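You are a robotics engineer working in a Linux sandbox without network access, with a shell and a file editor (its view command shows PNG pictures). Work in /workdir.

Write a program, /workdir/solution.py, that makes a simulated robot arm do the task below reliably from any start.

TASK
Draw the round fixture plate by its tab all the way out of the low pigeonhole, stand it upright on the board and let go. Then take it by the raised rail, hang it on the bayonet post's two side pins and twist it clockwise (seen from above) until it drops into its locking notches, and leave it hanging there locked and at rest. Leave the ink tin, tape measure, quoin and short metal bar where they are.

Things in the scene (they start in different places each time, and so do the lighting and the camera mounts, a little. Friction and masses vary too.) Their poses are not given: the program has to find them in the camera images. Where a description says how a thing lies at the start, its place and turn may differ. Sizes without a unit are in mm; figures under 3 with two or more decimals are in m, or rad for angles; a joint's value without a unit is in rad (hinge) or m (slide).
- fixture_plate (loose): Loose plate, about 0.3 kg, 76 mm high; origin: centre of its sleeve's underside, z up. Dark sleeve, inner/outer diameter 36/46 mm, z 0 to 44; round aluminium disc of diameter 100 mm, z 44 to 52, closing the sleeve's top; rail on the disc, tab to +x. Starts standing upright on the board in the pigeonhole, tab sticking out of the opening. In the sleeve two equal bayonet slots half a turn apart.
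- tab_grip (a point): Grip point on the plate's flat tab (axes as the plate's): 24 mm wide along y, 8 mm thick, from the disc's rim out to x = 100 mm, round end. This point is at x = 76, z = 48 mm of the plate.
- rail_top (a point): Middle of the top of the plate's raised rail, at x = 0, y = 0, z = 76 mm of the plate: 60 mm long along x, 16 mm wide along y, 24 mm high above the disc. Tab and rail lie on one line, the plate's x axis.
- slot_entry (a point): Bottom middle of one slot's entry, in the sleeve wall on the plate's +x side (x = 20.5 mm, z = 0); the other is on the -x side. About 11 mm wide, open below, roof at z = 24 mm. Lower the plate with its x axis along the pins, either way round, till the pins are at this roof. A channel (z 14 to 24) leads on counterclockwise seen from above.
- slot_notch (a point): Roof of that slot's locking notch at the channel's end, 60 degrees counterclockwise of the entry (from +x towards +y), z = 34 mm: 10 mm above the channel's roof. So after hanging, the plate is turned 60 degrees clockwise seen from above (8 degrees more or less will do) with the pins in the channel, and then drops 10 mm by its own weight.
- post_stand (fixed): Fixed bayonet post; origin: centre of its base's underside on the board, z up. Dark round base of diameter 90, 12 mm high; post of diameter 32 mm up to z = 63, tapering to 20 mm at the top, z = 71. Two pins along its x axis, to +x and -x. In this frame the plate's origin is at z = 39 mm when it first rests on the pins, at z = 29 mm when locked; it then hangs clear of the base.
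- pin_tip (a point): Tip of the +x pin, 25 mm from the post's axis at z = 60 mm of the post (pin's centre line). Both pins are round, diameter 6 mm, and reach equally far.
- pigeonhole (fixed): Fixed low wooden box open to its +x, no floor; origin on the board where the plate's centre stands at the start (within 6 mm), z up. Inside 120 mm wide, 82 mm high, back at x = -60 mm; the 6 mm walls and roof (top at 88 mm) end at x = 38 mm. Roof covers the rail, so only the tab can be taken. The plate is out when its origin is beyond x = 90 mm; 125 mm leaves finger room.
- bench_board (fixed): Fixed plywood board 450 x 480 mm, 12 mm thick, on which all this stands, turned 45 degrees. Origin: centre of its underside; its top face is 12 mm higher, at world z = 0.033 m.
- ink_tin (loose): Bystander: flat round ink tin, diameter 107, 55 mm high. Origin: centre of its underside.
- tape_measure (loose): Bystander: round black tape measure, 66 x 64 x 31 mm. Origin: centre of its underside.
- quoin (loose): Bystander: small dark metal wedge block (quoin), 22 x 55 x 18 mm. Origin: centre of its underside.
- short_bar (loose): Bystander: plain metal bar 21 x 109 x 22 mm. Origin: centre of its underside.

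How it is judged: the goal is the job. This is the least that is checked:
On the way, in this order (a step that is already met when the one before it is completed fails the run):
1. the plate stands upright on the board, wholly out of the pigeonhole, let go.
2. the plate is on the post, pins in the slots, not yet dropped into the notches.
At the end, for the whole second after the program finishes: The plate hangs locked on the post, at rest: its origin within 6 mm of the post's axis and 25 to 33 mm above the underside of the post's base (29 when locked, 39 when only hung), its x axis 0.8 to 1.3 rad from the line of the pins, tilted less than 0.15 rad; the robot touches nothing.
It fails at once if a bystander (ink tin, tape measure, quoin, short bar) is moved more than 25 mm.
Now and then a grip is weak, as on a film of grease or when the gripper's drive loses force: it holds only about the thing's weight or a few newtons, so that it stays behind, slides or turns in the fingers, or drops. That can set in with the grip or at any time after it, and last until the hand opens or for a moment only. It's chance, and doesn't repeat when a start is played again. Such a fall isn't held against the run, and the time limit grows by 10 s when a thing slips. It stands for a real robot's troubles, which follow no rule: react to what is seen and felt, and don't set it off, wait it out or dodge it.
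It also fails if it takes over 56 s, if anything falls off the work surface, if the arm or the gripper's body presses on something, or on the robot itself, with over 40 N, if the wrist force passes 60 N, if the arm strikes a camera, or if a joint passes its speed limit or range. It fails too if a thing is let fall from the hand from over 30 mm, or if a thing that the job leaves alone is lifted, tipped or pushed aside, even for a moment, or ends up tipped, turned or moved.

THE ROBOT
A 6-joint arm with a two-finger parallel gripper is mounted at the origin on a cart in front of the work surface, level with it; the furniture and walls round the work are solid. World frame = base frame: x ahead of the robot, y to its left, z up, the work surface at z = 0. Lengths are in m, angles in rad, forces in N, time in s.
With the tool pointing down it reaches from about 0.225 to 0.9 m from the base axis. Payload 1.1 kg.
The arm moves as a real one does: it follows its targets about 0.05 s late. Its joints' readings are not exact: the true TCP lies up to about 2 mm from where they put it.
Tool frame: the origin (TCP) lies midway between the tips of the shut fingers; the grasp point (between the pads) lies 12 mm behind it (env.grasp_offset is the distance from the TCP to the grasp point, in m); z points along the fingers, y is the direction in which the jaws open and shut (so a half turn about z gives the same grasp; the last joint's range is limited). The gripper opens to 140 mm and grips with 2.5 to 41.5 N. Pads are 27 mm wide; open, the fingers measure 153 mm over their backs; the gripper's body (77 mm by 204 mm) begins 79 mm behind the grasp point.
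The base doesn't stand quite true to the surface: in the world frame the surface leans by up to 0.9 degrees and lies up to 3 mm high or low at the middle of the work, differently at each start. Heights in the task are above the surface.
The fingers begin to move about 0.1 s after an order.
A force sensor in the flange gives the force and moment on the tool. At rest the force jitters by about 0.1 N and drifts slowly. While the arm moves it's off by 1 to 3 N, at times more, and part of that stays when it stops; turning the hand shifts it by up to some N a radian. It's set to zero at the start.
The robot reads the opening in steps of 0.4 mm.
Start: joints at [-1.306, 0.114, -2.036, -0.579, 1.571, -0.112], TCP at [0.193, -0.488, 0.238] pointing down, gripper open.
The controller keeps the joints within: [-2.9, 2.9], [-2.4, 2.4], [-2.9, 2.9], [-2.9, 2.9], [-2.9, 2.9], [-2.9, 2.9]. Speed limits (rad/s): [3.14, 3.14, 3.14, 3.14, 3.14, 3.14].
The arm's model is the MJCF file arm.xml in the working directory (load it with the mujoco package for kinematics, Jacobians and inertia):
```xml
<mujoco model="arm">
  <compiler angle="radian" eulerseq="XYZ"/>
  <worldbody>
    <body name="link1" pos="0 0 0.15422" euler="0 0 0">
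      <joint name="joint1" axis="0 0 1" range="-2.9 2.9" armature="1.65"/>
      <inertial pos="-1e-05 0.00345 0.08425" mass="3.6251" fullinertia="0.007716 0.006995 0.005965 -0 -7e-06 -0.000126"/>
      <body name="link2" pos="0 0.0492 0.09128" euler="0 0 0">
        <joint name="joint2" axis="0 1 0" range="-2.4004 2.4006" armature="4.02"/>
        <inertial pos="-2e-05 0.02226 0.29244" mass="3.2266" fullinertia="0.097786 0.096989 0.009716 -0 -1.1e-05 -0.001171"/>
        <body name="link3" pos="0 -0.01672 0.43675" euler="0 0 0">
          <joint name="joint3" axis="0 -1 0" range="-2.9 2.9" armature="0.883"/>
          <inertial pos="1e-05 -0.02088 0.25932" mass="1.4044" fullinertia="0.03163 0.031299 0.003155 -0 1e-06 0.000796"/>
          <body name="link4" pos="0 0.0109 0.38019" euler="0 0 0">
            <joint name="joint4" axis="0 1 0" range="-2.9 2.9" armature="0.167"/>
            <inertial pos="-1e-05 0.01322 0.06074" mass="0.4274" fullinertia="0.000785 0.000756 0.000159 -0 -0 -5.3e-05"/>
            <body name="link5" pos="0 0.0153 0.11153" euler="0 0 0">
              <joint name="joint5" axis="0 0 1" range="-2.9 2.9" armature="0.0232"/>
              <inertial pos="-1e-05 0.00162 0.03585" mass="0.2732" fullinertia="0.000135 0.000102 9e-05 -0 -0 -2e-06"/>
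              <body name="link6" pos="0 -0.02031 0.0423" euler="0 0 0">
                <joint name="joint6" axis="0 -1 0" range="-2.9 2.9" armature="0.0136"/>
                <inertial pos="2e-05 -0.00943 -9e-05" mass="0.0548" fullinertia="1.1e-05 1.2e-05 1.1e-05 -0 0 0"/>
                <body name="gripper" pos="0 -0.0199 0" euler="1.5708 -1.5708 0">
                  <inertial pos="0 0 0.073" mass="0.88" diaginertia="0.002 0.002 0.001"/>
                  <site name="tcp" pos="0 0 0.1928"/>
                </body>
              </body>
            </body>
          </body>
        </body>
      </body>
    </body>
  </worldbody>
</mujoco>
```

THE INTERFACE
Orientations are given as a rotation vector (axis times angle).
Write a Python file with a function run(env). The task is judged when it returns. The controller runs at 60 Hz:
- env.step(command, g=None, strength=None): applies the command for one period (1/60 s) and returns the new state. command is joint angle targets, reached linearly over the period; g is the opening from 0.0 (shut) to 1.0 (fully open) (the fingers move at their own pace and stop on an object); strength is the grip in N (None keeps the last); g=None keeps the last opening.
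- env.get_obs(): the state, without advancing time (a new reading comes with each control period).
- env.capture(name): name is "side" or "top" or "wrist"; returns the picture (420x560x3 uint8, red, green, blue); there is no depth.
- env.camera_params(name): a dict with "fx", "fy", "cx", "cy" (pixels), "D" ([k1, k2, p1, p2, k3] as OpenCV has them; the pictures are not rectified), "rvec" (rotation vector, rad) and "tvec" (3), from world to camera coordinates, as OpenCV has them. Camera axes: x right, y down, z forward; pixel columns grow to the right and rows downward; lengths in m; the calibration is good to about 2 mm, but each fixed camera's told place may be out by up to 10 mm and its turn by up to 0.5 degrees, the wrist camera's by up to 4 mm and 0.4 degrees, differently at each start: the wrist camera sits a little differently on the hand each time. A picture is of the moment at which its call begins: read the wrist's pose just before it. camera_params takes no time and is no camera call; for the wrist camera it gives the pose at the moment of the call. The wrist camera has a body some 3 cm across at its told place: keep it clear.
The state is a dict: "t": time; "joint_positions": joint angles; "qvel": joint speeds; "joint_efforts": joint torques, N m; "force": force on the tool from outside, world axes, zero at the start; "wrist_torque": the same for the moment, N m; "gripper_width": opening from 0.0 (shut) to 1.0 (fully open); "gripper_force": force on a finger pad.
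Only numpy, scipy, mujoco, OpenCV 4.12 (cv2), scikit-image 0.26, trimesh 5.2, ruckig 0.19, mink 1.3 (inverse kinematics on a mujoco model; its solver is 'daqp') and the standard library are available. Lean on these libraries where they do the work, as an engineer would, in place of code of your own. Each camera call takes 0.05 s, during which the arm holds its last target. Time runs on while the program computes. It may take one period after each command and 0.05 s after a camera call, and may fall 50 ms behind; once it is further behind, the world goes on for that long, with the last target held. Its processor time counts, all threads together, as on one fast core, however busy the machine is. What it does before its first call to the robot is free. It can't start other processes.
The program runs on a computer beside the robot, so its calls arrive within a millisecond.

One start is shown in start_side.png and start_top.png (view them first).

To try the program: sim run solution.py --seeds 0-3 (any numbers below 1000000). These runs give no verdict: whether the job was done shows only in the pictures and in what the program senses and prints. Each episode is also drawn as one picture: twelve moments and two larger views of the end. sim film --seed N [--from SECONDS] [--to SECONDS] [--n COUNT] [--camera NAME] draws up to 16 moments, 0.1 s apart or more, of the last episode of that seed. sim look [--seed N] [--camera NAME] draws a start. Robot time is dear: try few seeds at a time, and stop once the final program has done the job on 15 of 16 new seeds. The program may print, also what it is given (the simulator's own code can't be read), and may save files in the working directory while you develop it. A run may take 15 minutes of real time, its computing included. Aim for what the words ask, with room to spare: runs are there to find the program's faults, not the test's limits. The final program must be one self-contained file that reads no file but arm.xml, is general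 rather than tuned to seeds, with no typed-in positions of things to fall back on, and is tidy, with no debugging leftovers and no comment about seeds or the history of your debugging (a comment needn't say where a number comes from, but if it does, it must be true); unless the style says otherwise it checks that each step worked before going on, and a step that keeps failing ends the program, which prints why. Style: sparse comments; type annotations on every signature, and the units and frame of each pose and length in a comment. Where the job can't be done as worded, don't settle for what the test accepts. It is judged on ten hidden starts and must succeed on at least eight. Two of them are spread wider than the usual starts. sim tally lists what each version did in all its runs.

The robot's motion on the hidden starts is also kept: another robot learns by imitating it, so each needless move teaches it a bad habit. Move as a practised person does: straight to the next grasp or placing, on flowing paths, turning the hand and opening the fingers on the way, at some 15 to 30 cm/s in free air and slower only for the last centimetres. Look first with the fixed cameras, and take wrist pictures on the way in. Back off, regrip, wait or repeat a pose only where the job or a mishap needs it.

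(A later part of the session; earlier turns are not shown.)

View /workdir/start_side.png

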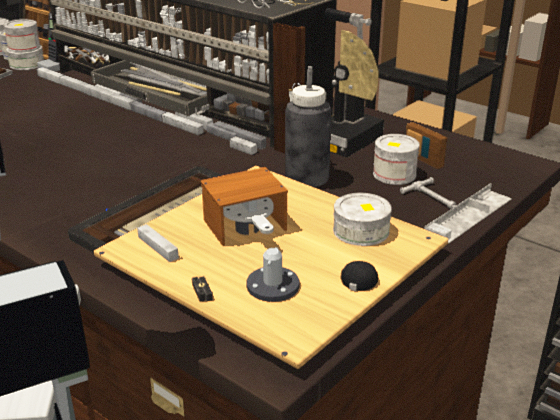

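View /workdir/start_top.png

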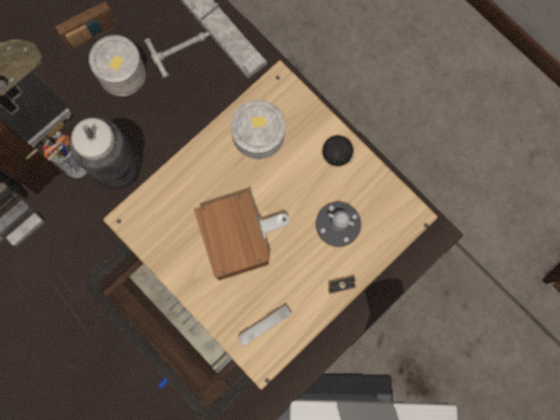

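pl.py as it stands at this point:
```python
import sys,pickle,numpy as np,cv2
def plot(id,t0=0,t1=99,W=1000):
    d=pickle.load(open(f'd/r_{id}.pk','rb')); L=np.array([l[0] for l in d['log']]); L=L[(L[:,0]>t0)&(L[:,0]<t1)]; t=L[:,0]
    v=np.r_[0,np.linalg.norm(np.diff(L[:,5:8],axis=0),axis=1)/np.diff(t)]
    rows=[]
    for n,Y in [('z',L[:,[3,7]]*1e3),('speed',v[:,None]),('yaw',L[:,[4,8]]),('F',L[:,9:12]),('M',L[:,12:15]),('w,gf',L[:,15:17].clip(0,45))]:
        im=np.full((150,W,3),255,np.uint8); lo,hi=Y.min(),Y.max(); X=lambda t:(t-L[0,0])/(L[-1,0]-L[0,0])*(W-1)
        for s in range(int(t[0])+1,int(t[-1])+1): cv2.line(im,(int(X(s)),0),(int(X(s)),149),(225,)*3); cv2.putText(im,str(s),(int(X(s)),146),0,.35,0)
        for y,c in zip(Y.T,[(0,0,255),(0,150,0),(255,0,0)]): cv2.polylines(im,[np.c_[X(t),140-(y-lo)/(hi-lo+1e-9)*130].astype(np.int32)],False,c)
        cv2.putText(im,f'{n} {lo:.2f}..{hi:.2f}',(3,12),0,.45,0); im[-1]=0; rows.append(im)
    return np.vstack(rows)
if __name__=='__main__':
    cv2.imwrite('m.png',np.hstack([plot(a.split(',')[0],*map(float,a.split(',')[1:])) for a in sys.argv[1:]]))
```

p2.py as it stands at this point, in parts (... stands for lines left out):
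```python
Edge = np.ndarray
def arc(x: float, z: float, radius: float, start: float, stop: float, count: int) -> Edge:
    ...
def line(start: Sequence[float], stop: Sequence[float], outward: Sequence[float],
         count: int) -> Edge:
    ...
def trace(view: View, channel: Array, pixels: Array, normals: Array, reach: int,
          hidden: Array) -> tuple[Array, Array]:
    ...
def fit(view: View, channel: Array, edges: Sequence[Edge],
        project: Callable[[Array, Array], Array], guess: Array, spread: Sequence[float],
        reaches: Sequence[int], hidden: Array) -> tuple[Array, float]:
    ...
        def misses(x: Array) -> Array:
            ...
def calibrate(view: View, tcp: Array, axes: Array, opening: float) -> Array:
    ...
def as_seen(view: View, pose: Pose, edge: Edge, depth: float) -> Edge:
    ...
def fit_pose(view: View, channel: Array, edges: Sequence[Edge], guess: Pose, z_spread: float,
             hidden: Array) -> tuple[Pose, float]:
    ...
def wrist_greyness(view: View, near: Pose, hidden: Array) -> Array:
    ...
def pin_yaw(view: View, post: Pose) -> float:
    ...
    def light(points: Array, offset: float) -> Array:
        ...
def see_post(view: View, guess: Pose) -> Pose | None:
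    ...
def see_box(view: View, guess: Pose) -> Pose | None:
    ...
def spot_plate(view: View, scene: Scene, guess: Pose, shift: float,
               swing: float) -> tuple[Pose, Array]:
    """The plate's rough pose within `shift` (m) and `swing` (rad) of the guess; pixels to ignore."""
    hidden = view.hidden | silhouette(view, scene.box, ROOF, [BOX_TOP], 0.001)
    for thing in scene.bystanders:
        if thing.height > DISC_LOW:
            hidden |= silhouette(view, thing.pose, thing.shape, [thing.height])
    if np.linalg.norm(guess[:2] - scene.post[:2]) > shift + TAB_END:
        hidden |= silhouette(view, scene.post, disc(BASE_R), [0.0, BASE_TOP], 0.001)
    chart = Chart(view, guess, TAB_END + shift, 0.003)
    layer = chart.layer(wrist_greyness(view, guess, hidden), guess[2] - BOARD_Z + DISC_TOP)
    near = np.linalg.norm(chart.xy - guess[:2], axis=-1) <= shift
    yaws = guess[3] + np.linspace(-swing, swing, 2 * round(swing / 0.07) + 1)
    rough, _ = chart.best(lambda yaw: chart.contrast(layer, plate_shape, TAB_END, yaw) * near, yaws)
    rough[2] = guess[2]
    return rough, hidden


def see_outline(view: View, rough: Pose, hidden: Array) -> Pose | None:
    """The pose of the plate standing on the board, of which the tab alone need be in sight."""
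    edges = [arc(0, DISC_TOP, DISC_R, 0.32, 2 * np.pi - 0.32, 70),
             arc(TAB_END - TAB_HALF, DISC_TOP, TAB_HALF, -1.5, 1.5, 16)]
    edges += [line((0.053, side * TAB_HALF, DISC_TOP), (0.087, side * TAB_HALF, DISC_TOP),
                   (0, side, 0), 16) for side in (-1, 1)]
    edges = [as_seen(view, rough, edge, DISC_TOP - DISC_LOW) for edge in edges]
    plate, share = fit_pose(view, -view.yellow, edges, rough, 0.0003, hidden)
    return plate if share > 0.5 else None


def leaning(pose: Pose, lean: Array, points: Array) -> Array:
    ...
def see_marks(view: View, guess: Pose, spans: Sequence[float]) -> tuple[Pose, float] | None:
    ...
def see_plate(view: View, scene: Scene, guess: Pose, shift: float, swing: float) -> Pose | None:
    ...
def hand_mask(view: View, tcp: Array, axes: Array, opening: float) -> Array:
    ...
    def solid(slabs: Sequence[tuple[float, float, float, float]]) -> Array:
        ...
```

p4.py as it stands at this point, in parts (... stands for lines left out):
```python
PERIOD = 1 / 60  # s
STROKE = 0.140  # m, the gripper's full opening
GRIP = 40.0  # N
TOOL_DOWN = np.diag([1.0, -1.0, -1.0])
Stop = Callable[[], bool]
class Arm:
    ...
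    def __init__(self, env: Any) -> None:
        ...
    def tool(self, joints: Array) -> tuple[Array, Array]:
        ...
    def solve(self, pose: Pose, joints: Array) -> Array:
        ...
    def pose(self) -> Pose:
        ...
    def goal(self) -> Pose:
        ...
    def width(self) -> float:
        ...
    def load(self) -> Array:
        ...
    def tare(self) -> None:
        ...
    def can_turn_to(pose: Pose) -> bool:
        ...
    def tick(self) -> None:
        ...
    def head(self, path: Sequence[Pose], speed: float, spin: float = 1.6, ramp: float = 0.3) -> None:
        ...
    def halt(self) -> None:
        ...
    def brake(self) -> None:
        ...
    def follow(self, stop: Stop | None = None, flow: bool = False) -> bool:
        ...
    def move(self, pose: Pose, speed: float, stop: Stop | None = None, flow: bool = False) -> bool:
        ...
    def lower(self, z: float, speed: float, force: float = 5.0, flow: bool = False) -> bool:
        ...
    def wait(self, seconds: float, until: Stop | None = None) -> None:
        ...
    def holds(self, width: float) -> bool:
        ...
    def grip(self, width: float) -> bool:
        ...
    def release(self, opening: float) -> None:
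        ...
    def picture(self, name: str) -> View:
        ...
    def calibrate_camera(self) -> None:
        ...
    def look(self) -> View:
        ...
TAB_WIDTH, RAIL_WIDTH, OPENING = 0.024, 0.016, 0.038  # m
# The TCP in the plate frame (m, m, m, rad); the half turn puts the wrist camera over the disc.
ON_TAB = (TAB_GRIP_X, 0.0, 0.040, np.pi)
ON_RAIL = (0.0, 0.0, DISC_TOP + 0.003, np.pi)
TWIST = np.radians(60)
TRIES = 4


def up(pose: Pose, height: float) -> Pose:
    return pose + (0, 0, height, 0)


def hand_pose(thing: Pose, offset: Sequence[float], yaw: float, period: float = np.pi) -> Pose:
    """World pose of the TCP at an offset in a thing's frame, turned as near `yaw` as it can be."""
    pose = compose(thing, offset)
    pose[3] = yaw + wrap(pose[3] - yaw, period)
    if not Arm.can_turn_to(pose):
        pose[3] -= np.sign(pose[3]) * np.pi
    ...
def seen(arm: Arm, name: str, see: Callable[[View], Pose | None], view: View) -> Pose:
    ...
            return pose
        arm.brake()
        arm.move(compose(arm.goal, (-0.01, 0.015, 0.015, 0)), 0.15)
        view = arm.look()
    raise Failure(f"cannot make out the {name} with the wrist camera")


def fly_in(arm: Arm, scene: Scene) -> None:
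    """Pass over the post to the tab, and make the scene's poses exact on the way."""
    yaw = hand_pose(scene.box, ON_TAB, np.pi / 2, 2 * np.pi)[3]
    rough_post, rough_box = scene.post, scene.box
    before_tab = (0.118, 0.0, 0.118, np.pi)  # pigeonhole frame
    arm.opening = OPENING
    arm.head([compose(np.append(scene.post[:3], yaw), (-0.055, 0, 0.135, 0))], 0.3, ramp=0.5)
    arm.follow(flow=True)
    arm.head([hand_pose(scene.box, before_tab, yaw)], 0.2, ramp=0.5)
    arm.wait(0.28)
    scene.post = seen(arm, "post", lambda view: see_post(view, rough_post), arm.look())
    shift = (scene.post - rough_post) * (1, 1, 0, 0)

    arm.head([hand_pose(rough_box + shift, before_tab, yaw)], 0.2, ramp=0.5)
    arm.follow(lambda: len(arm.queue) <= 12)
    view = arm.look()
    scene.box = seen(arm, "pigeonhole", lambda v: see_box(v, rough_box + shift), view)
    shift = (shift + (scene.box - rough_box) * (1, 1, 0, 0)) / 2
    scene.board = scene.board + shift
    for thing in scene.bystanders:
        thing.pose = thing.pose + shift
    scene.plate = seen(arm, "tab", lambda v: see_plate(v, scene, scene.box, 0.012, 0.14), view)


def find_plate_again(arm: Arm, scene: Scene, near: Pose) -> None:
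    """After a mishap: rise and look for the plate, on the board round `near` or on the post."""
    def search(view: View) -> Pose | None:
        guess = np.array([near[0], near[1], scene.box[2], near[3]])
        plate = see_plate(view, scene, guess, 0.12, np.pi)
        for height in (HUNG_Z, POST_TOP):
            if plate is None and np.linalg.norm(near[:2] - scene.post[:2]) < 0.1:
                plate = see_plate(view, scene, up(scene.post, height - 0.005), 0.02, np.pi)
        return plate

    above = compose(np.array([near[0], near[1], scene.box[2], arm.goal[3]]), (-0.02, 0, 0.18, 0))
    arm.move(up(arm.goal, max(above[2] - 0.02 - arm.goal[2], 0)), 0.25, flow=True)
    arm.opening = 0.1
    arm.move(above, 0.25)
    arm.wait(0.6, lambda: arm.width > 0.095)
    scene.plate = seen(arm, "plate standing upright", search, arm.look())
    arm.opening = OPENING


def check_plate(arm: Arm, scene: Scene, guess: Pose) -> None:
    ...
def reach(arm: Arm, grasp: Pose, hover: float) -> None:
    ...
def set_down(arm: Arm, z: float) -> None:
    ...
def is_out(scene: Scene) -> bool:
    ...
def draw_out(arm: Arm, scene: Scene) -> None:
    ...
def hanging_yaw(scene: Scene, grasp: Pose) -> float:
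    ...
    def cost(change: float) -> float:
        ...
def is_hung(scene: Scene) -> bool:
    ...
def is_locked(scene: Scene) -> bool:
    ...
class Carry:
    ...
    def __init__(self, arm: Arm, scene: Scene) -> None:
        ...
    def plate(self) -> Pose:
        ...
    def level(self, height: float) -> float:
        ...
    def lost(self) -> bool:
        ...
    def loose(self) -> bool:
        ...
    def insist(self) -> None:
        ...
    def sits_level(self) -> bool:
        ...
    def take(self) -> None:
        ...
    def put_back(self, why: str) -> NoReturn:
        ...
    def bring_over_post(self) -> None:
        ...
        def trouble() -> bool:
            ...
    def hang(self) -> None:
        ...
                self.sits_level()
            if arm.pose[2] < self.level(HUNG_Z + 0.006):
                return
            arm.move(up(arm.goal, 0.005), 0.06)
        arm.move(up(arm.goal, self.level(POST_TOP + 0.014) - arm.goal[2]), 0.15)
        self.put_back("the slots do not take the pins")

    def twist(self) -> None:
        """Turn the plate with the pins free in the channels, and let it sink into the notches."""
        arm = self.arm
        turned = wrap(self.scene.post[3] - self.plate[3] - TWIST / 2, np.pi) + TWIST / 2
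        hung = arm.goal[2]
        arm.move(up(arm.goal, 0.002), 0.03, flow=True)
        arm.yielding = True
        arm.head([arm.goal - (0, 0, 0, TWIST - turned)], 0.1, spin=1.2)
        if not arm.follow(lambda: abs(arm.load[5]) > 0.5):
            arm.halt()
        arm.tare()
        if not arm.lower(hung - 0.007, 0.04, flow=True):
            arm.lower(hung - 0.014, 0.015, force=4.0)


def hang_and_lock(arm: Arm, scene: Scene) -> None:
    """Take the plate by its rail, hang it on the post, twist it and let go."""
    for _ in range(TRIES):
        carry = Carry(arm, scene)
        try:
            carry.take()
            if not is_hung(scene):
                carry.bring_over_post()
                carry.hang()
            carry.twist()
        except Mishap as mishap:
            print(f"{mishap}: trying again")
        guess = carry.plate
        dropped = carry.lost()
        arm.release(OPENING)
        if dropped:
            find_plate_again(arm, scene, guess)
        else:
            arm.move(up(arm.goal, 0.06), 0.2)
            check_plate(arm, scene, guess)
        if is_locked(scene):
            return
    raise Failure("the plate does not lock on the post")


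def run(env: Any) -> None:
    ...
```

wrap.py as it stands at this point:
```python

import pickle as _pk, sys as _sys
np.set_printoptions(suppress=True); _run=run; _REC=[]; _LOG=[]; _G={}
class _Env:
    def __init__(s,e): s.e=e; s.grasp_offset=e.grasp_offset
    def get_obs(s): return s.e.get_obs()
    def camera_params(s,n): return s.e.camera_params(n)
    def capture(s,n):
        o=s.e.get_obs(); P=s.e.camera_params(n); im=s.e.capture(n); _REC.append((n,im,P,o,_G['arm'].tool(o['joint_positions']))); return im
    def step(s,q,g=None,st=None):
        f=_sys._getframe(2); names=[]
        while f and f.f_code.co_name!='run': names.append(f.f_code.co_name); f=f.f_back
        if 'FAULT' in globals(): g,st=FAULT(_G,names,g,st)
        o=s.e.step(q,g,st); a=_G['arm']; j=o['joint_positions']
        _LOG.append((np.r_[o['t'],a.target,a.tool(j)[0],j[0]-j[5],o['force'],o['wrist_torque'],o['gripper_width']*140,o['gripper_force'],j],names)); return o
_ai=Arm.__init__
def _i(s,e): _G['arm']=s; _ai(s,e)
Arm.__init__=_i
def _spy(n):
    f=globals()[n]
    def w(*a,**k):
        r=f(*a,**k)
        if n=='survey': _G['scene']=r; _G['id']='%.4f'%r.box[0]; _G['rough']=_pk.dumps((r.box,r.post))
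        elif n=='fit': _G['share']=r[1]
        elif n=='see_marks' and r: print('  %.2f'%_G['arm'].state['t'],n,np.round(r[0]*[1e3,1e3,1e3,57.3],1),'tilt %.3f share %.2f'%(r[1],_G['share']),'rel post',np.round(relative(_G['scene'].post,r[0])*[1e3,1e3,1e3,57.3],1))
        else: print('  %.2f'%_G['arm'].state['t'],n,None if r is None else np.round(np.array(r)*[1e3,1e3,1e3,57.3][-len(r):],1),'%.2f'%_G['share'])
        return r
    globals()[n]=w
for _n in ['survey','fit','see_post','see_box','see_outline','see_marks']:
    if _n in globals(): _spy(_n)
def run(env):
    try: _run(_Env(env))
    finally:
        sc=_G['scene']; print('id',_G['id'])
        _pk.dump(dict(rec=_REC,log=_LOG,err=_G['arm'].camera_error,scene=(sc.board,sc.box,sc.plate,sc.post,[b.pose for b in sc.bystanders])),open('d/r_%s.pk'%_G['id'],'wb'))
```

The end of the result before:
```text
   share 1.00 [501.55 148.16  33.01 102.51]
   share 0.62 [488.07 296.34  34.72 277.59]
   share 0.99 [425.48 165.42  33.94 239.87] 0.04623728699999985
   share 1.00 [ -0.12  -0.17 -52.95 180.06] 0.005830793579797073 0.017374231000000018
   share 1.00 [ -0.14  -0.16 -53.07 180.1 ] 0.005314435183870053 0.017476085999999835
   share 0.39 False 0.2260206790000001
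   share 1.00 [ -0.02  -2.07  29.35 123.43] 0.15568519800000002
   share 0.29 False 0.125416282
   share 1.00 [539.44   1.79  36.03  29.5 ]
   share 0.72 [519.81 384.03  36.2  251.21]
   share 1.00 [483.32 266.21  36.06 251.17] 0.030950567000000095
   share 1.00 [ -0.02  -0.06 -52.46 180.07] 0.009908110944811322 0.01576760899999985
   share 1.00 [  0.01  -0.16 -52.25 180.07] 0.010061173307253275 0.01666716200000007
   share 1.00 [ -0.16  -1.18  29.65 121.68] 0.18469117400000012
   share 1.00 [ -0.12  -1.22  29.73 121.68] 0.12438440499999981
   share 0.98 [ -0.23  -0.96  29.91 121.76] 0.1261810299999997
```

```bash
cd /workdir; cat p1.py p2.py p3.py p4.py wrap.py > dev.py; sim run dev.py --seeds 2,14,23,38,40,55 | grep -v drawn
```

```text
seed 2: ran (16.04 s, 0.29 s of it while the program computed)
  peaks (forces smoothed over 0.04 s; joint_speed as a share of its limit): {'wrist_N': 6.46, 'joint_speed': 0.57}
  printed:
      2.44 see_post [422.7  59.6  32.3 120. ] 0.99
      3.44 see_box [399.2 289.2  36.1 253.6] 0.93
      3.44 see_outline None 0.36
      4.08 see_outline [401.3 288.4  36.1 250.3] 0.57
      7.71 see_marks [437.2 149.7  33.5 212.8] tilt 0.009 share 1.00 rel post [ 70.8 -57.5   1.2  92.8]
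      10.71 see_marks [422.2  61.  117.9 299.1] tilt 0.009 share 1.00 rel post [  1.5  -0.3  85.5 179.1]
      14.69 see_marks [424.1  59.8  61.1 240.8] tilt 0.137 share 1.00 rel post [ -0.5  -1.3  28.8 120.8]
    done: the plate hangs locked on the post
    id 0.4058
seed 14: ran (14.79 s, 0.23 s of it while the program computed)
  peaks (forces smoothed over 0.04 s; joint_speed as a share of its limit): {'wrist_N': 6.69, 'joint_speed': 0.37}
  printed:
      2.83 see_post [576.6 110.4  35.7 105. ] 1.00
      3.80 see_box [441.9 291.2  35.6 284.3] 1.00
      3.80 see_outline [442.2 291.2  35.5 285.6] 0.91
      6.89 see_marks [469.6 169.6  34.9 285.1] tilt 0.009 share 0.99 rel post [ 84.8  88.1  -0.8 180.1]
      9.43 see_marks [575.8 110.3 121.1 284.8] tilt 0.009 share 1.00 rel post [  0.    0.8  85.5 179.8]
      13.44 see_marks [578.  110.9  64.7 225.9] tilt 0.134 share 0.98 rel post [  0.1  -1.5  29.  120.9]
    done: the plate hangs locked on the post
    id 0.4415
seed 23: ran (14.72 s, 0.35 s of it while the program computed)
  peaks (forces smoothed over 0.04 s; joint_speed as a share of its limit): {'wrist_N': 7.62, 'joint_speed': 0.54}
  printed:
      2.82 see_post [459.8 169.4  36.9 154. ] 1.00
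      3.33 see_box [444.  306.1  37.3 254.6] 0.87
      3.33 see_outline [446.8 304.6  37.2 252.9] 0.96
      6.33 see_marks [385.7 212.5  36.7 245.3] tilt 0.013 share 1.00 rel post [85.5 -6.2 -0.3 91.3]
      9.37 see_marks [458.4 169.8 122.2 333.1] tilt 0.008 share 1.00 rel post [  1.5   0.2  85.3 179.1]
      13.37 see_marks [461.1 171.   66.5 276.1] tilt 0.114 share 1.00 rel post [ -0.5  -2.   29.5 122.1]
    done: the plate hangs locked on the post
    id 0.4444
seed 38: ran (14.17 s, 0.24 s of it while the program computed)
  peaks (forces smoothed over 0.04 s; joint_speed as a share of its limit): {'wrist_N': 12.64, 'joint_speed': 0.38}
  printed:
      2.58 see_post [496.1  77.8  36.  106.5] 1.00
      3.37 see_box [441.1 261.   35.6 275.1] 0.96
      3.37 see_outline [438.  257.9  35.5 275.2] 0.78
      6.59 see_marks [431.8 137.4  35.2 275.1] tilt 0.025 share 1.00 rel post [ 75.4  44.7  -0.8 168.6]
      9.03 see_marks [493.9  81.7 117.5 285.9] tilt 0.026 share 1.00 rel post [  4.4   1.   81.5 179.4]
      12.82 see_marks [497.4  78.4  65.3 227.7] tilt 0.135 share 0.99 rel post [  0.2  -1.4  29.4 121.2]
    done: the plate hangs locked on the post
    id 0.4433
seed 40: ran (50.05 s, 0.25 s of it while the program computed)
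  peaks (forces smoothed over 0.04 s; joint_speed as a share of its limit): {'wrist_N': 25.29, 'joint_speed': 0.47}
  printed:
      2.33 see_post [495.5  39.3  30.8 113. ] 1.00
      3.93 see_box [512.8 391.2  35.9 252. ] 0.90
      3.93 see_outline [515.3 389.3  35.8 251.5] 0.68
      7.02 see_marks [475.8 271.9  35.6 251.2] tilt 0.017 share 0.99 rel post [221.8 -72.7   4.8 138.2]
      10.00 see_marks [495.   40.2 117.  292.4] tilt 0.010 share 1.00 rel post [  1.    0.1  86.2 179.4]
      11.02 see_marks [495.8  39.5  75.9 293.1] tilt 0.008 share 0.96 rel post [  0.1  -0.3  45.1 180.1]
      11.90 see_marks [496.3  39.5  75.9 298.9] tilt 0.008 share 0.97 rel post [ -0.2  -0.9  45.1 185.9]
      12.85 see_marks [496.6  39.3  75.9 287.4] tilt 0.011 share 0.99 rel post [ -0.4  -1.   45.1 174.4]
      13.75 see_marks [495.9  39.2  80.6 303.5] tilt 0.009 share 0.99 rel post [ -0.3  -0.3  49.8 190.4]
      14.88 see_marks [496.8  39.4  75.9 281.7] tilt 0.009 share 1.00 rel post [ -0.4  -1.3  45.1 168.7]
    the slots do not take the pins: trying again
      18.20 see_marks [582.4  40.7  36.1 281.8] tilt 0.016 share 1.00 rel post [-32.7 -80.6   5.3 168.8]
      20.17 see_marks [494.8  41.1 116.6 293. ] tilt 0.007 share 1.00 rel post [  1.9  -0.1  85.9 180. ]
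      21.18 see_marks [496.5  39.3  75.9 293.2] tilt 0.006 share 0.99 rel post [ -0.5  -1.   45.1 180.1]
      22.07 see_marks [496.3  39.1  75.9 298.8] tilt 0.007 share 0.95 rel post [ -0.6  -0.6  45.1 185.8]
      23.02 see_marks [496.4  39.1  75.8 287.4] tilt 0.008 share 1.00 rel post [ -0.6  -0.8  45.1 174.4]
      23.92 see_marks [495.9  38.9  80.7 303.4] tilt 0.008 share 0.99 rel post [ -0.6  -0.3  49.9 190.4]
      25.05 see_marks [496.8  38.8  75.9 281.5] tilt 0.009 share 1.00 rel post [ -1.   -1.   45.1 168.5]
    the slots do not take the pins: trying again
      28.38 see_marks [582.9  40.3  36.  281.8] tilt 0.017 share 1.00 rel post [-33.3 -80.9   5.2 168.8]
      30.35 see_marks [494.7  40.8 116.7 293. ] tilt 0.007 share 0.99 rel post [  1.6   0.1  85.9 180. ]
      31.35 see_marks [495.7  39.2  75.9 293.1] tilt 0.007 share 0.97 rel post [ -0.2  -0.2  45.1 180.1]
      32.23 see_marks [496.3  39.   75.9 298.8] tilt 0.007 share 0.96 rel post [ -0.6  -0.7  45.1 185.8]
      33.18 see_marks [496.4  39.   75.9 287.4] tilt 0.008 share 1.00 rel post [ -0.6  -0.7  45.1 174.4]
      34.07 see_marks [496.   38.8  80.8 303.3] tilt 0.008 share 1.00 rel post [ -0.7  -0.3  50.1 190.3]
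      35.22 see_marks [496.7  38.8  75.9 281.6] tilt 0.009 share 1.00 rel post [ -1.   -0.9  45.1 168.6]
    the slots do not take the pins: trying again
      38.53 see_marks [580.4  20.3  36.2 281.9] tilt 0.016 share 1.00 rel post [-50.7 -70.8   5.4 168.8]
      40.50 see_marks [494.9  38.4 116.6 292.7] tilt 0.008 share 0.99 rel post [ -0.6   0.9  85.8 179.7]
      41.52 see_marks [496.4  39.3  75.9 293.1] tilt 0.007 share 0.99 rel post [ -0.3  -0.8  45.1 180.1]
      42.40 see_marks [496.2  39.4  75.8 298.9] tilt 0.006 share 0.97 rel post [ -0.3  -0.7  45.1 185.8]
      43.35 see_marks [496.4  39.3  75.9 287.5] tilt 0.009 share 0.99 rel post [ -0.4  -0.9  45.1 174.5]
      44.25 see_marks [495.9  39.   80.7 303.4] tilt 0.009 share 0.99 rel post [ -0.4  -0.3  49.9 190.4]
      45.38 see_marks [496.7  39.2  75.9 281.6] tilt 0.010 share 1.00 rel post [ -0.6  -1.1  45.1 168.6]
    the slots do not take the pins: trying again
      48.70 see_marks [582.5  40.8  36.2 281.8] tilt 0.016 share 0.99 rel post [-32.6 -80.7   5.4 168.8]
    stopped: the plate does not lock on the post
    id 0.4973
seed 55: ran (15.15 s, 0.32 s of it while the program computed)
  peaks (forces smoothed over 0.04 s; joint_speed as a share of its limit): {'wrist_N': 6.08, 'joint_speed': 0.41}
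  printed:
      2.73 see_post [462.3 139.4  35.9  17.5] 0.94
      3.88 see_box [518.9 400.   35.7 259.3] 0.88
      3.88 see_outline [521.  401.5  35.5 261.9] 0.95
      7.02 see_marks [496.6 277.5  35.  261.6] tilt 0.011 share 0.95 rel post [ 74.2 121.4  -0.9 244.1]
      9.77 see_marks [462.4 139.5 122.4 198.3] tilt 0.008 share 0.92 rel post [  0.1   0.1  86.5 180.8]
      13.80 see_marks [463.4 139.   64.7 140. ] tilt 0.122 share 1.00 rel post [  0.9  -0.8  28.8 122.5]
    done: the plate hangs locked on the post
    id 0.5138
6 run
```

```bash
cd /workdir; python3 pl.py 0.4433,6,14 0.4415,6,14; cp m.png m1.png; cat > t7.py <<'E'
exec(open('lib.py').read())
_tr=trace; last={}
def trace(view,ch,pixels,normals,reach,hidden):
    f,v=_tr(view,ch,pixels,normals,reach,hidden); last.update(p=pixels,f=f,v=v,n=normals,h=hidden); return f,v
k=np.array([1e3,1e3,1e3,57.3]); out=[]
for f in sorted(glob.glob('d/r_*.pk')):
    d,sc,V=load(f[4:-3]); v=V[2]; p=see_post(v,sc.post)
    res=[]
    for r in (.0035,.004):
        heads=[arc(BOLT_CIRCLE_R*np.cos(a),BOLT_TOP,r,0,5.89,16)+[(0,BOLT_CIRCLE_R*np.sin(a),0),(0,0,0)] for a in np.radians([45,135,225,315])]
        q,sh=fit(v,v.light,heads,lambda pose,P:v.project(to_world(pose,P)),p,(.001,.001,.005,.03),(2,2),v.hidden); res+=[(q-p)*k,round(sh,2),np.median(((last['f']-last['p'])*last['n']).sum(1)).round(2)]
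    print(f,'box z %.1f post z %.1f'%(sc.box[2]*1e3,p[2]*1e3),*res, 'endtilt', (see_marks(V[-1],compose(V[-1].hand,(0,0,-.12,np.pi)),(.008,.008,.016,0,.08)) or [0,0])[1])
    v=V[3]; see_plate(v,sc,sc.box,.012,.14); c=v.project(to_world(sc.box,np.array([.065,0,.05]))).astype(int)-60
    im=cv2.resize(v.im[c[1]:c[1]+120,c[0]:c[0]+120],None,fx=4,fy=4,interpolation=cv2.INTER_CUBIC)
    for a,b,ok in zip(last['p'],last['f'],last['v']):
        cv2.circle(im,tuple(((a-c+.5)*4).astype(int)),1,(0,0,255),-1)
        if ok: cv2.circle(im,tuple(((b-c+.5)*4).astype(int)),1,(0,255,0),-1)
    out.append(im)
cv2.imwrite('m.png',np.vstack([np.hstack(out[:4]),np.hstack(out[4:8])]))
E
python3 t7.py
```

View /workdir/m.png

View /workdir/m1.png

```text
d/r_0.4058.pk box z 36.1 post z 32.4 [ 0.05  0.26 -2.03 -0.04] 0.7 0.83 [ 0.05 -0.05 -6.8  -0.21] 1.0 0.42 endtilt 0.13665110747516593
d/r_0.4415.pk box z 35.6 post z 35.7 [ 0.3  -0.49 -1.39 -0.06] 0.7 0.8 [ 0.75 -0.96 -6.18 -0.21] 1.0 0.37 endtilt 0.13388419554957795
d/r_0.4433.pk box z 35.6 post z 36.0 [ 0.19 -0.32 -1.58  0.04] 0.8 0.77 [ 0.37 -0.72 -6.02 -0.09] 1.0 0.27 endtilt 0.13502948797561198
d/r_0.4444.pk box z 37.3 post z 36.9 [ 0.14 -0.07 -1.46  0.05] 0.72 0.78 [ 0.36 -0.26 -6.04  0.15] 1.0 0.34 endtilt 0.11410000869776021
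d/r_0.4857.pk box z 34.7 post z 33.0 [ 0.4  -0.26 -2.39 -0.03] 0.91 0.76 [ 0.72 -0.42 -6.57  0.02] 1.0 0.21 endtilt 0.11226131785435423
d/r_0.4973.pk box z 35.9 post z 30.8 [ 0.   -0.61  1.7  -0.09] 0.56 1.55 [ 0.36 -0.45 -1.05 -0.02] 0.67 1.02 endtilt 0.015538380911654779
d/r_0.5138.pk box z 35.7 post z 35.9 [ 0.64 -0.51 -3.13 -0.11] 0.89 0.73 [ 0.99 -0.73 -7.05 -0.08] 1.0 0.21 endtilt 0.12226454493432863
d/r_0.5265.pk box z 36.2 post z 36.0 [ 0.05 -0.48 -1.31 -0.05] 0.8 0.76 [ 0.14 -0.89 -5.71 -0.01] 1.0 0.27 endtilt 0.13232019158355107
```

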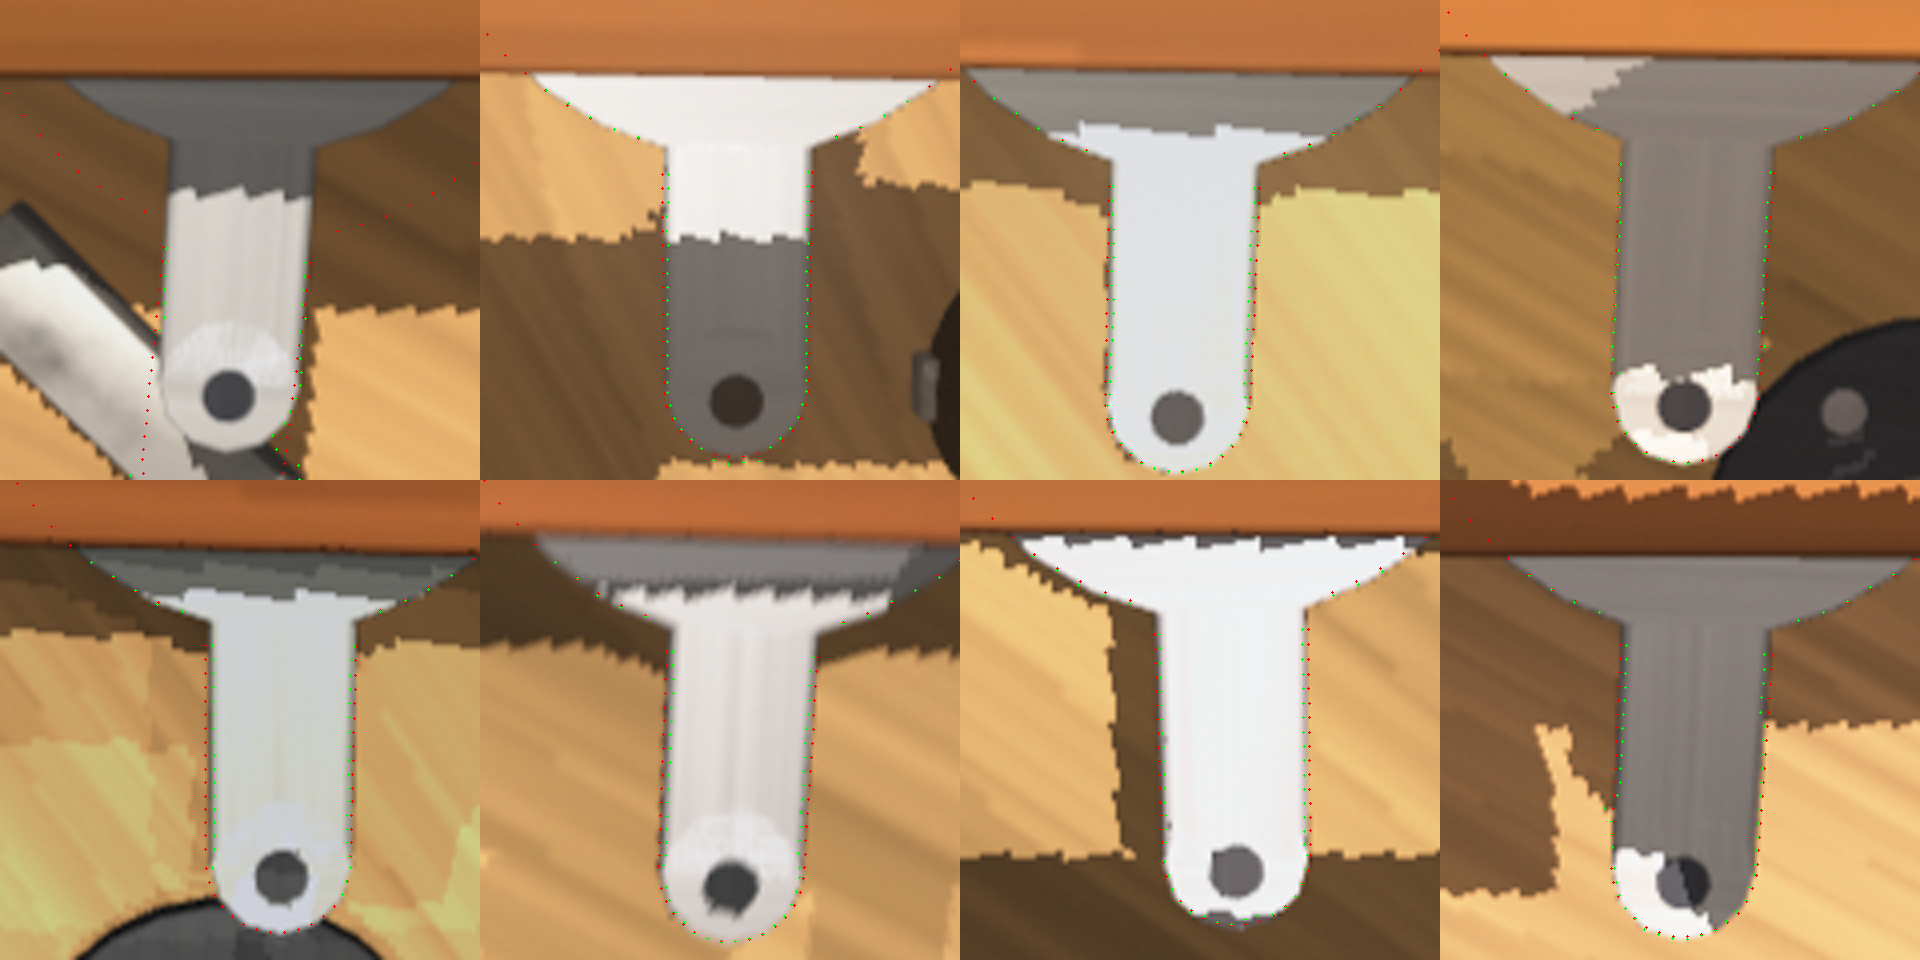

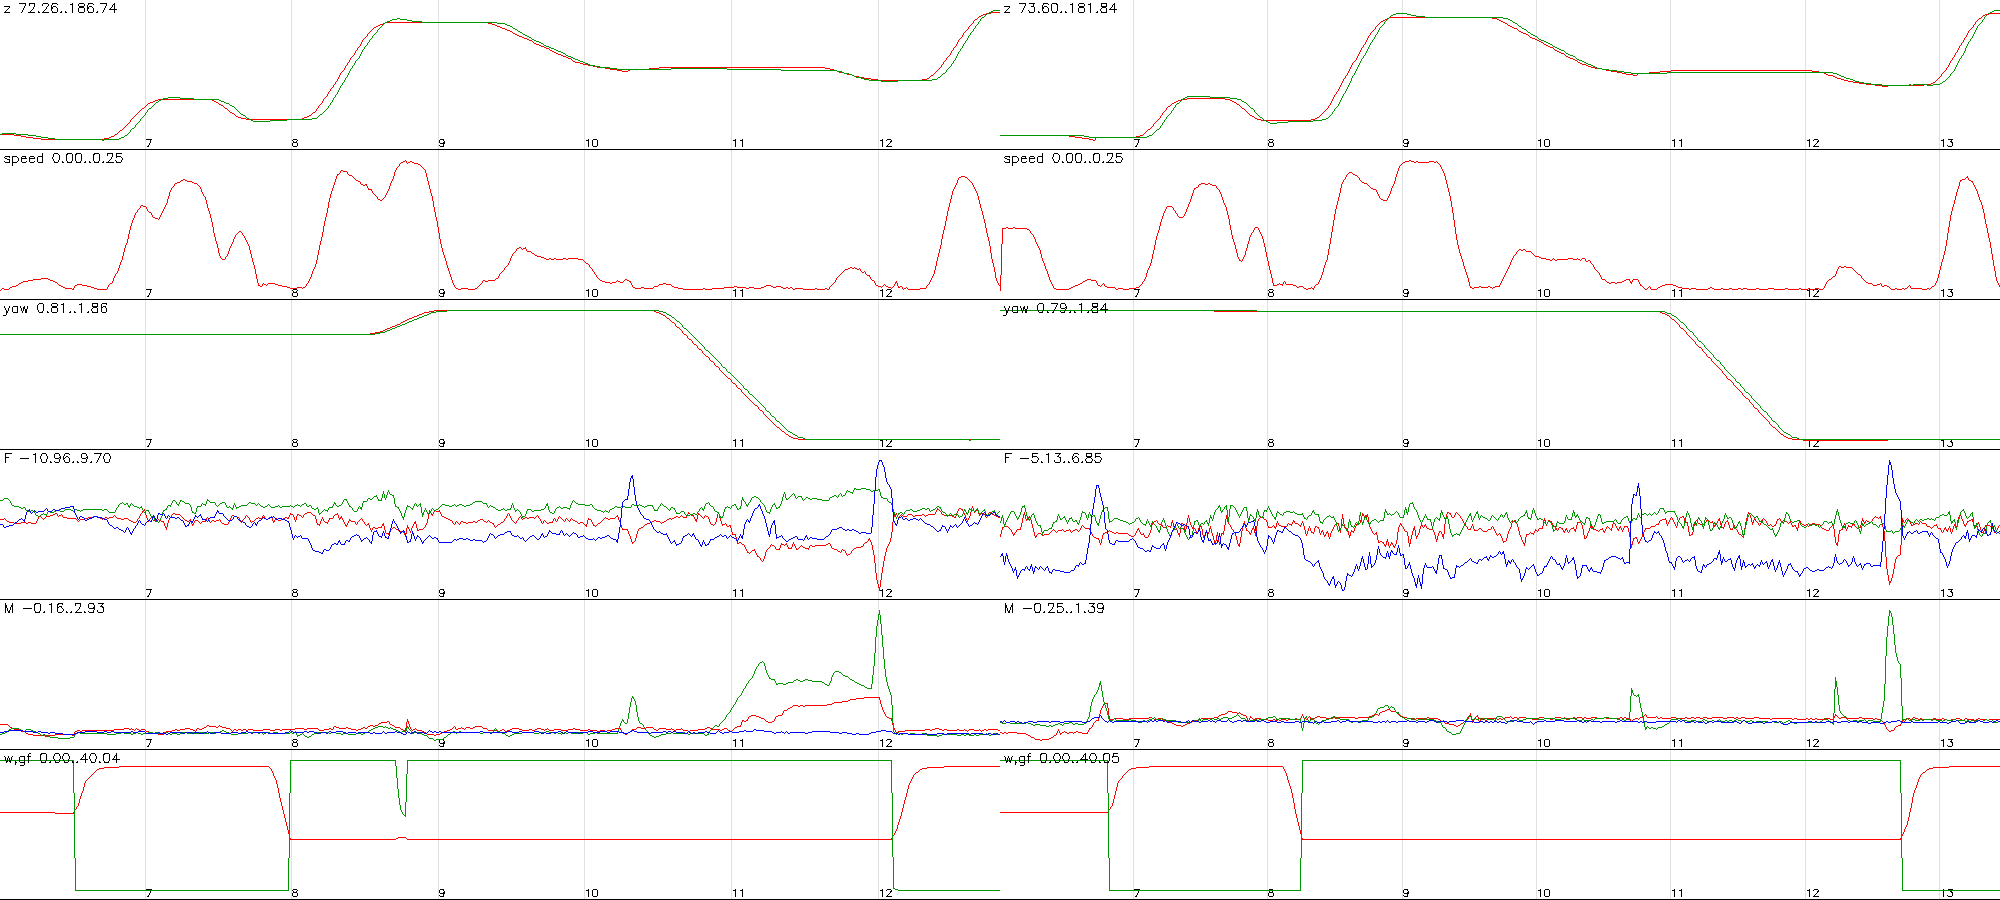

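```bash
cd /workdir; python3 - <<'E'
s=open('p2.py').read()
s=s.replace('''        if thing.height > DISC_LOW:
            hidden |= silhouette(view, thing.pose, thing.shape, [thing.height])
''','''        hidden |= silhouette(view, thing.pose, thing.shape, [0.0, thing.height])
''')
s=s.replace('''    edges = [arc(0, DISC_TOP, DISC_R, 0.32, 2 * np.pi - 0.32, 70),
             arc(TAB_END - TAB_HALF, DISC_TOP, TAB_HALF, -1.5, 1.5, 16)]
    edges += [line((0.053, side * TAB_HALF, DISC_TOP), (0.087, side * TAB_HALF, DISC_TOP),
                   (0, side, 0), 16) for side in (-1, 1)]
''','''    half = TAB_HALF - 0.0005  # m, as the tab shows in pictures
    edges = [arc(0, DISC_TOP, DISC_R, 0.32, 2 * np.pi - 0.32, 110),
             arc(TAB_END - TAB_HALF, DISC_TOP, half, -1.5, 1.5, 16)]
    edges += [line((0.053, side * half, DISC_TOP), (0.087, side * half, DISC_TOP), (0, side, 0), 16)
              for side in (-1, 1)]
''')
open('p2.py','w').write(s)
s=open('p4.py').read()
a=s.index('def fly_in'); b=s.index('def find_plate_again')
s=s[:a]+'''def look_in_passing(arm: Arm, pose: Pose, onward: Pose) -> View:
    """Ease off at the pose on the way to the next, so that the picture is not blurred."""
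    ahead = (onward - pose) / np.linalg.norm((onward - pose)[:3])
    distance = np.linalg.norm((pose - arm.goal)[:3])
    arm.move(pose - 0.012 * ahead, min(0.3, 0.1 + 1.5 * distance), flow=True)
    arm.move(pose + 0.022 * ahead, 0.1, flow=True)
    return arm.look()


def fly_in(arm: Arm, scene: Scene) -> None:
    """Pass over the post to the tab, and make the scene's poses exact on the way."""
    rough_post, rough_box = scene.post, scene.box
    over_tab = up(hand_pose(rough_box, ON_TAB, np.pi / 2, 2 * np.pi), 0.04)
    before_tab = compose(over_tab, (-0.042, 0, 0.038, 0))
    before_post = compose(np.append(rough_post[:3], over_tab[3]), (-0.055, 0, 0.135, 0))
    arm.opening = OPENING

    view = look_in_passing(arm, before_post, before_tab)
    scene.post = seen(arm, "post", lambda v: see_post(v, rough_post), view)
    shift = (scene.post - rough_post) * (1, 1, 0, 0)  # the top camera's error

    view = look_in_passing(arm, before_tab + shift, over_tab + shift)
    scene.box = seen(arm, "pigeonhole", lambda v: see_box(v, rough_box + shift), view)
    shift = (shift + (scene.box - rough_box) * (1, 1, 0, 0)) / 2
    scene.board = scene.board + shift
    for thing in scene.bystanders:
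        thing.pose = thing.pose + shift
    scene.plate = seen(arm, "tab", lambda v: see_plate(v, scene, scene.box, 0.008, 0.14), view)


'''+s[b:]
a=s.index('    def twist'); b=s.index('def hang_and_lock')
s=s[:a]+'''    def twist(self) -> None:
        """Turn the plate with the pins free in the channels, and let it sink into the notches."""
        arm, post = self.arm, self.scene.post
        turned = wrap(post[3] - self.plate[3] - TWIST / 2, np.pi) + TWIST / 2
        hung = arm.goal[2]
        arm.move(up(arm.goal, 0.002), 0.03, flow=True)
        plate = compose(arm.goal, self.offset)
        hand = relative(plate, arm.goal)
        arm.yielding = True
        arm.head([compose(plate - (0, 0, 0, angle), hand)
                  for angle in np.linspace(0, TWIST - turned, 7)], 0.1, spin=1.2)
        if not arm.follow(lambda: abs(arm.load[5]) > 0.5):
            arm.halt()

        # The tab's weight rocks the plate about the pins, unless the sleeve already bears on the post.
        towards_tab = np.sign(np.sin(self.plate[3] - post[3])) * turn(post[3])[:2, 1]
        seat = np.append(arm.goal[:2] - 0.003 * towards_tab, (hung - 0.007, arm.goal[3]))
        arm.tare()
        if arm.sink(seat, 0.04, flow=True):
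            raise Mishap("the plate does not sink into the notches")
        arm.lower(hung - 0.014, 0.015, force=4.0)


'''+s[b:]
a=s.index('    def lower'); b=s.index('    def wait')
s=s[:a]+'''    def sink(self, pose: Pose, speed: float, force: float = 5.0, flow: bool = False) -> bool:
        """Go down to the pose. True if something bore `force` (N) on the way and stopped the arm."""
        self.head([pose], speed, ramp=0.2)
        if touched := not self.follow(lambda: self.load[2] > force, flow):
            self.halt()
        return touched

    def lower(self, z: float, speed: float, force: float = 5.0, flow: bool = False) -> bool:
        """Sink straight down to world height z (m)."""
        return self.sink(up(self.goal, z - self.goal[2]), speed, force, flow)

'''+s[b:]
u='''def up(pose: Pose, height: float) -> Pose:
    return pose + (0, 0, height, 0)


'''
s=s.replace(u,'')
open('p4.py','w').write(s)
s=open('p1.py').read().replace('def disc(',u+'def disc(',1); open('p1.py','w').write(s)
s=open('wrap.py').read()
s=s.replace("    try: _run(_Env(env))\n","    try:\n        _run(_Env(env))\n        if 'AFTER' in globals(): AFTER(_G['arm'],_G['scene'])\n")
open('wrap.py','w').write(s)
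E
cat > after.py <<'E'
def AFTER(arm,scene):
    for i in range(2):
        arm.wait(.8); see_plate(arm.look(),scene,scene.plate,.02,.14)
    # touch the roof with the fingertips to check the vision's heights
    arm.opening=0.02
    p=compose(scene.box,(0.01,0,BOX_TOP+.01,0)); p[3]=arm.goal[3]
    arm.move(up(p,.04),.2); arm.move(p,.1); arm.wait(.3); arm.tare()
    print('touch',arm.lower(p[2]-.02,.008,force=2.5),(arm.pose[2]-scene.box[2])*1e3); arm.move(p,.1)
E
cat p1.py p2.py p3.py p4.py wrap.py after.py > dev.py; python3 -c "
exec(open('lib.py').read())
d,sc,V=load('0.4973'); cv2.imwrite('m0.png',V[2].im)"; sim run dev.py --seeds 2,40,14 | grep -v drawn;  python3 -c "
exec(open('lib.py').read())
d,sc,V=load(sorted(glob.glob('d/r_0.49*'),key=__import__('os').path.getmtime)[-1][4:-3]); cv2.imwrite('m.png',np.hstack([cv2.imread('m0.png'),V[2].im]))"
```

View /workdir/m.png

```text
seed 2: ran (21.2 s, 0.23 s of it while the program computed)
  peaks (forces smoothed over 0.04 s; joint_speed as a share of its limit): {'wrist_N': 14.73, 'joint_speed': 0.57}
  printed:
      2.42 see_post [422.7  59.3  32.8 120. ] 1.00
      3.32 see_box [399.5 289.3  35.9 253.5] 0.95
      3.32 see_outline [401.3 288.9  35.9 251. ] 1.00
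      6.72 see_marks [436.3 150.2  33.5 213.9] tilt 0.009 share 1.00 rel post [ 71.9 -57.2   0.7  93.9]
      9.70 see_marks [422.1  60.9 118.4 299.2] tilt 0.010 share 1.00 rel post [  1.7  -0.3  85.6 179.2]
      13.62 see_marks [424.1  59.8  61.1 240.8] tilt 0.137 share 1.00 rel post [ -0.3  -1.5  28.3 120.8]
    done: the plate hangs locked on the post
      14.47 see_marks [424.1  59.8  61.1 240.8] tilt 0.136 share 0.99 rel post [ -0.2  -1.5  28.3 120.8]
      15.32 see_marks [424.1  59.8  61.1 240.8] tilt 0.136 share 0.99 rel post [ -0.2  -1.4  28.2 120.8]
    touch True 85.55757082460397
    id 0.4058
seed 40: ran (21.62 s, 0.27 s of it while the program computed)
  peaks (forces smoothed over 0.04 s; joint_speed as a share of its limit): {'wrist_N': 7.23, 'joint_speed': 0.4}
  printed:
      2.41 see_post [495.1  38.1  35.3 112.5] 1.00
      3.71 see_box [512.6 391.5  35.2 252.3] 0.89
      3.71 see_outline [515.2 388.9  35.2 251.5] 1.00
      6.67 see_marks [477.3 274.6  35.5 251.3] tilt 0.017 share 1.00 rel post [225.4 -74.    0.2 138.8]
      9.67 see_marks [494.7  38.9 121.7 292. ] tilt 0.010 share 1.00 rel post [  0.9   0.   86.4 179.5]
      13.55 see_marks [496.4  38.2  65.7 234.1] tilt 0.112 share 1.00 rel post [ -0.4  -1.3  30.3 121.6]
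    done: the plate hangs locked on the post
      14.40 see_marks [496.6  38.3  65.7 234. ] tilt 0.113 share 1.00 rel post [ -0.4  -1.4  30.4 121.5]
      15.25 see_marks [496.6  38.3  65.7 234. ] tilt 0.113 share 1.00 rel post [ -0.4  -1.5  30.4 121.5]
    touch True 86.46804758106498
    id 0.4973
seed 14: ran (20.82 s, 0.33 s of it while the program computed)
  peaks (forces smoothed over 0.04 s; joint_speed as a share of its limit): {'wrist_N': 14.73, 'joint_speed': 0.37}
  printed:
      2.98 see_post [576.6 110.5  35.6 104.5] 0.97
      3.83 see_box [441.9 291.2  35.6 284.3] 1.00
      3.83 see_outline [442.3 291.   35.6 285.7] 0.93
      6.81 see_marks [469.6 169.7  34.9 285.2] tilt 0.008 share 0.98 rel post [ 84.2  88.8  -0.8 180.7]
      9.34 see_marks [575.8 110.3 121.1 284.3] tilt 0.008 share 1.00 rel post [  0.    0.8  85.5 179.8]
      13.21 see_marks [578.2 110.9  64.8 226.2] tilt 0.135 share 0.97 rel post [ -0.   -1.6  29.2 121.7]
    done: the plate hangs locked on the post
      14.06 see_marks [578.1 110.9  64.8 226.2] tilt 0.134 share 0.98 rel post [  0.1  -1.6  29.2 121.6]
      14.91 see_marks [578.2 110.8  64.8 226.2] tilt 0.135 share 0.97 rel post [ -0.1  -1.6  29.1 121.7]
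    touch True 85.201290271466
    id 0.4415
3 run
```

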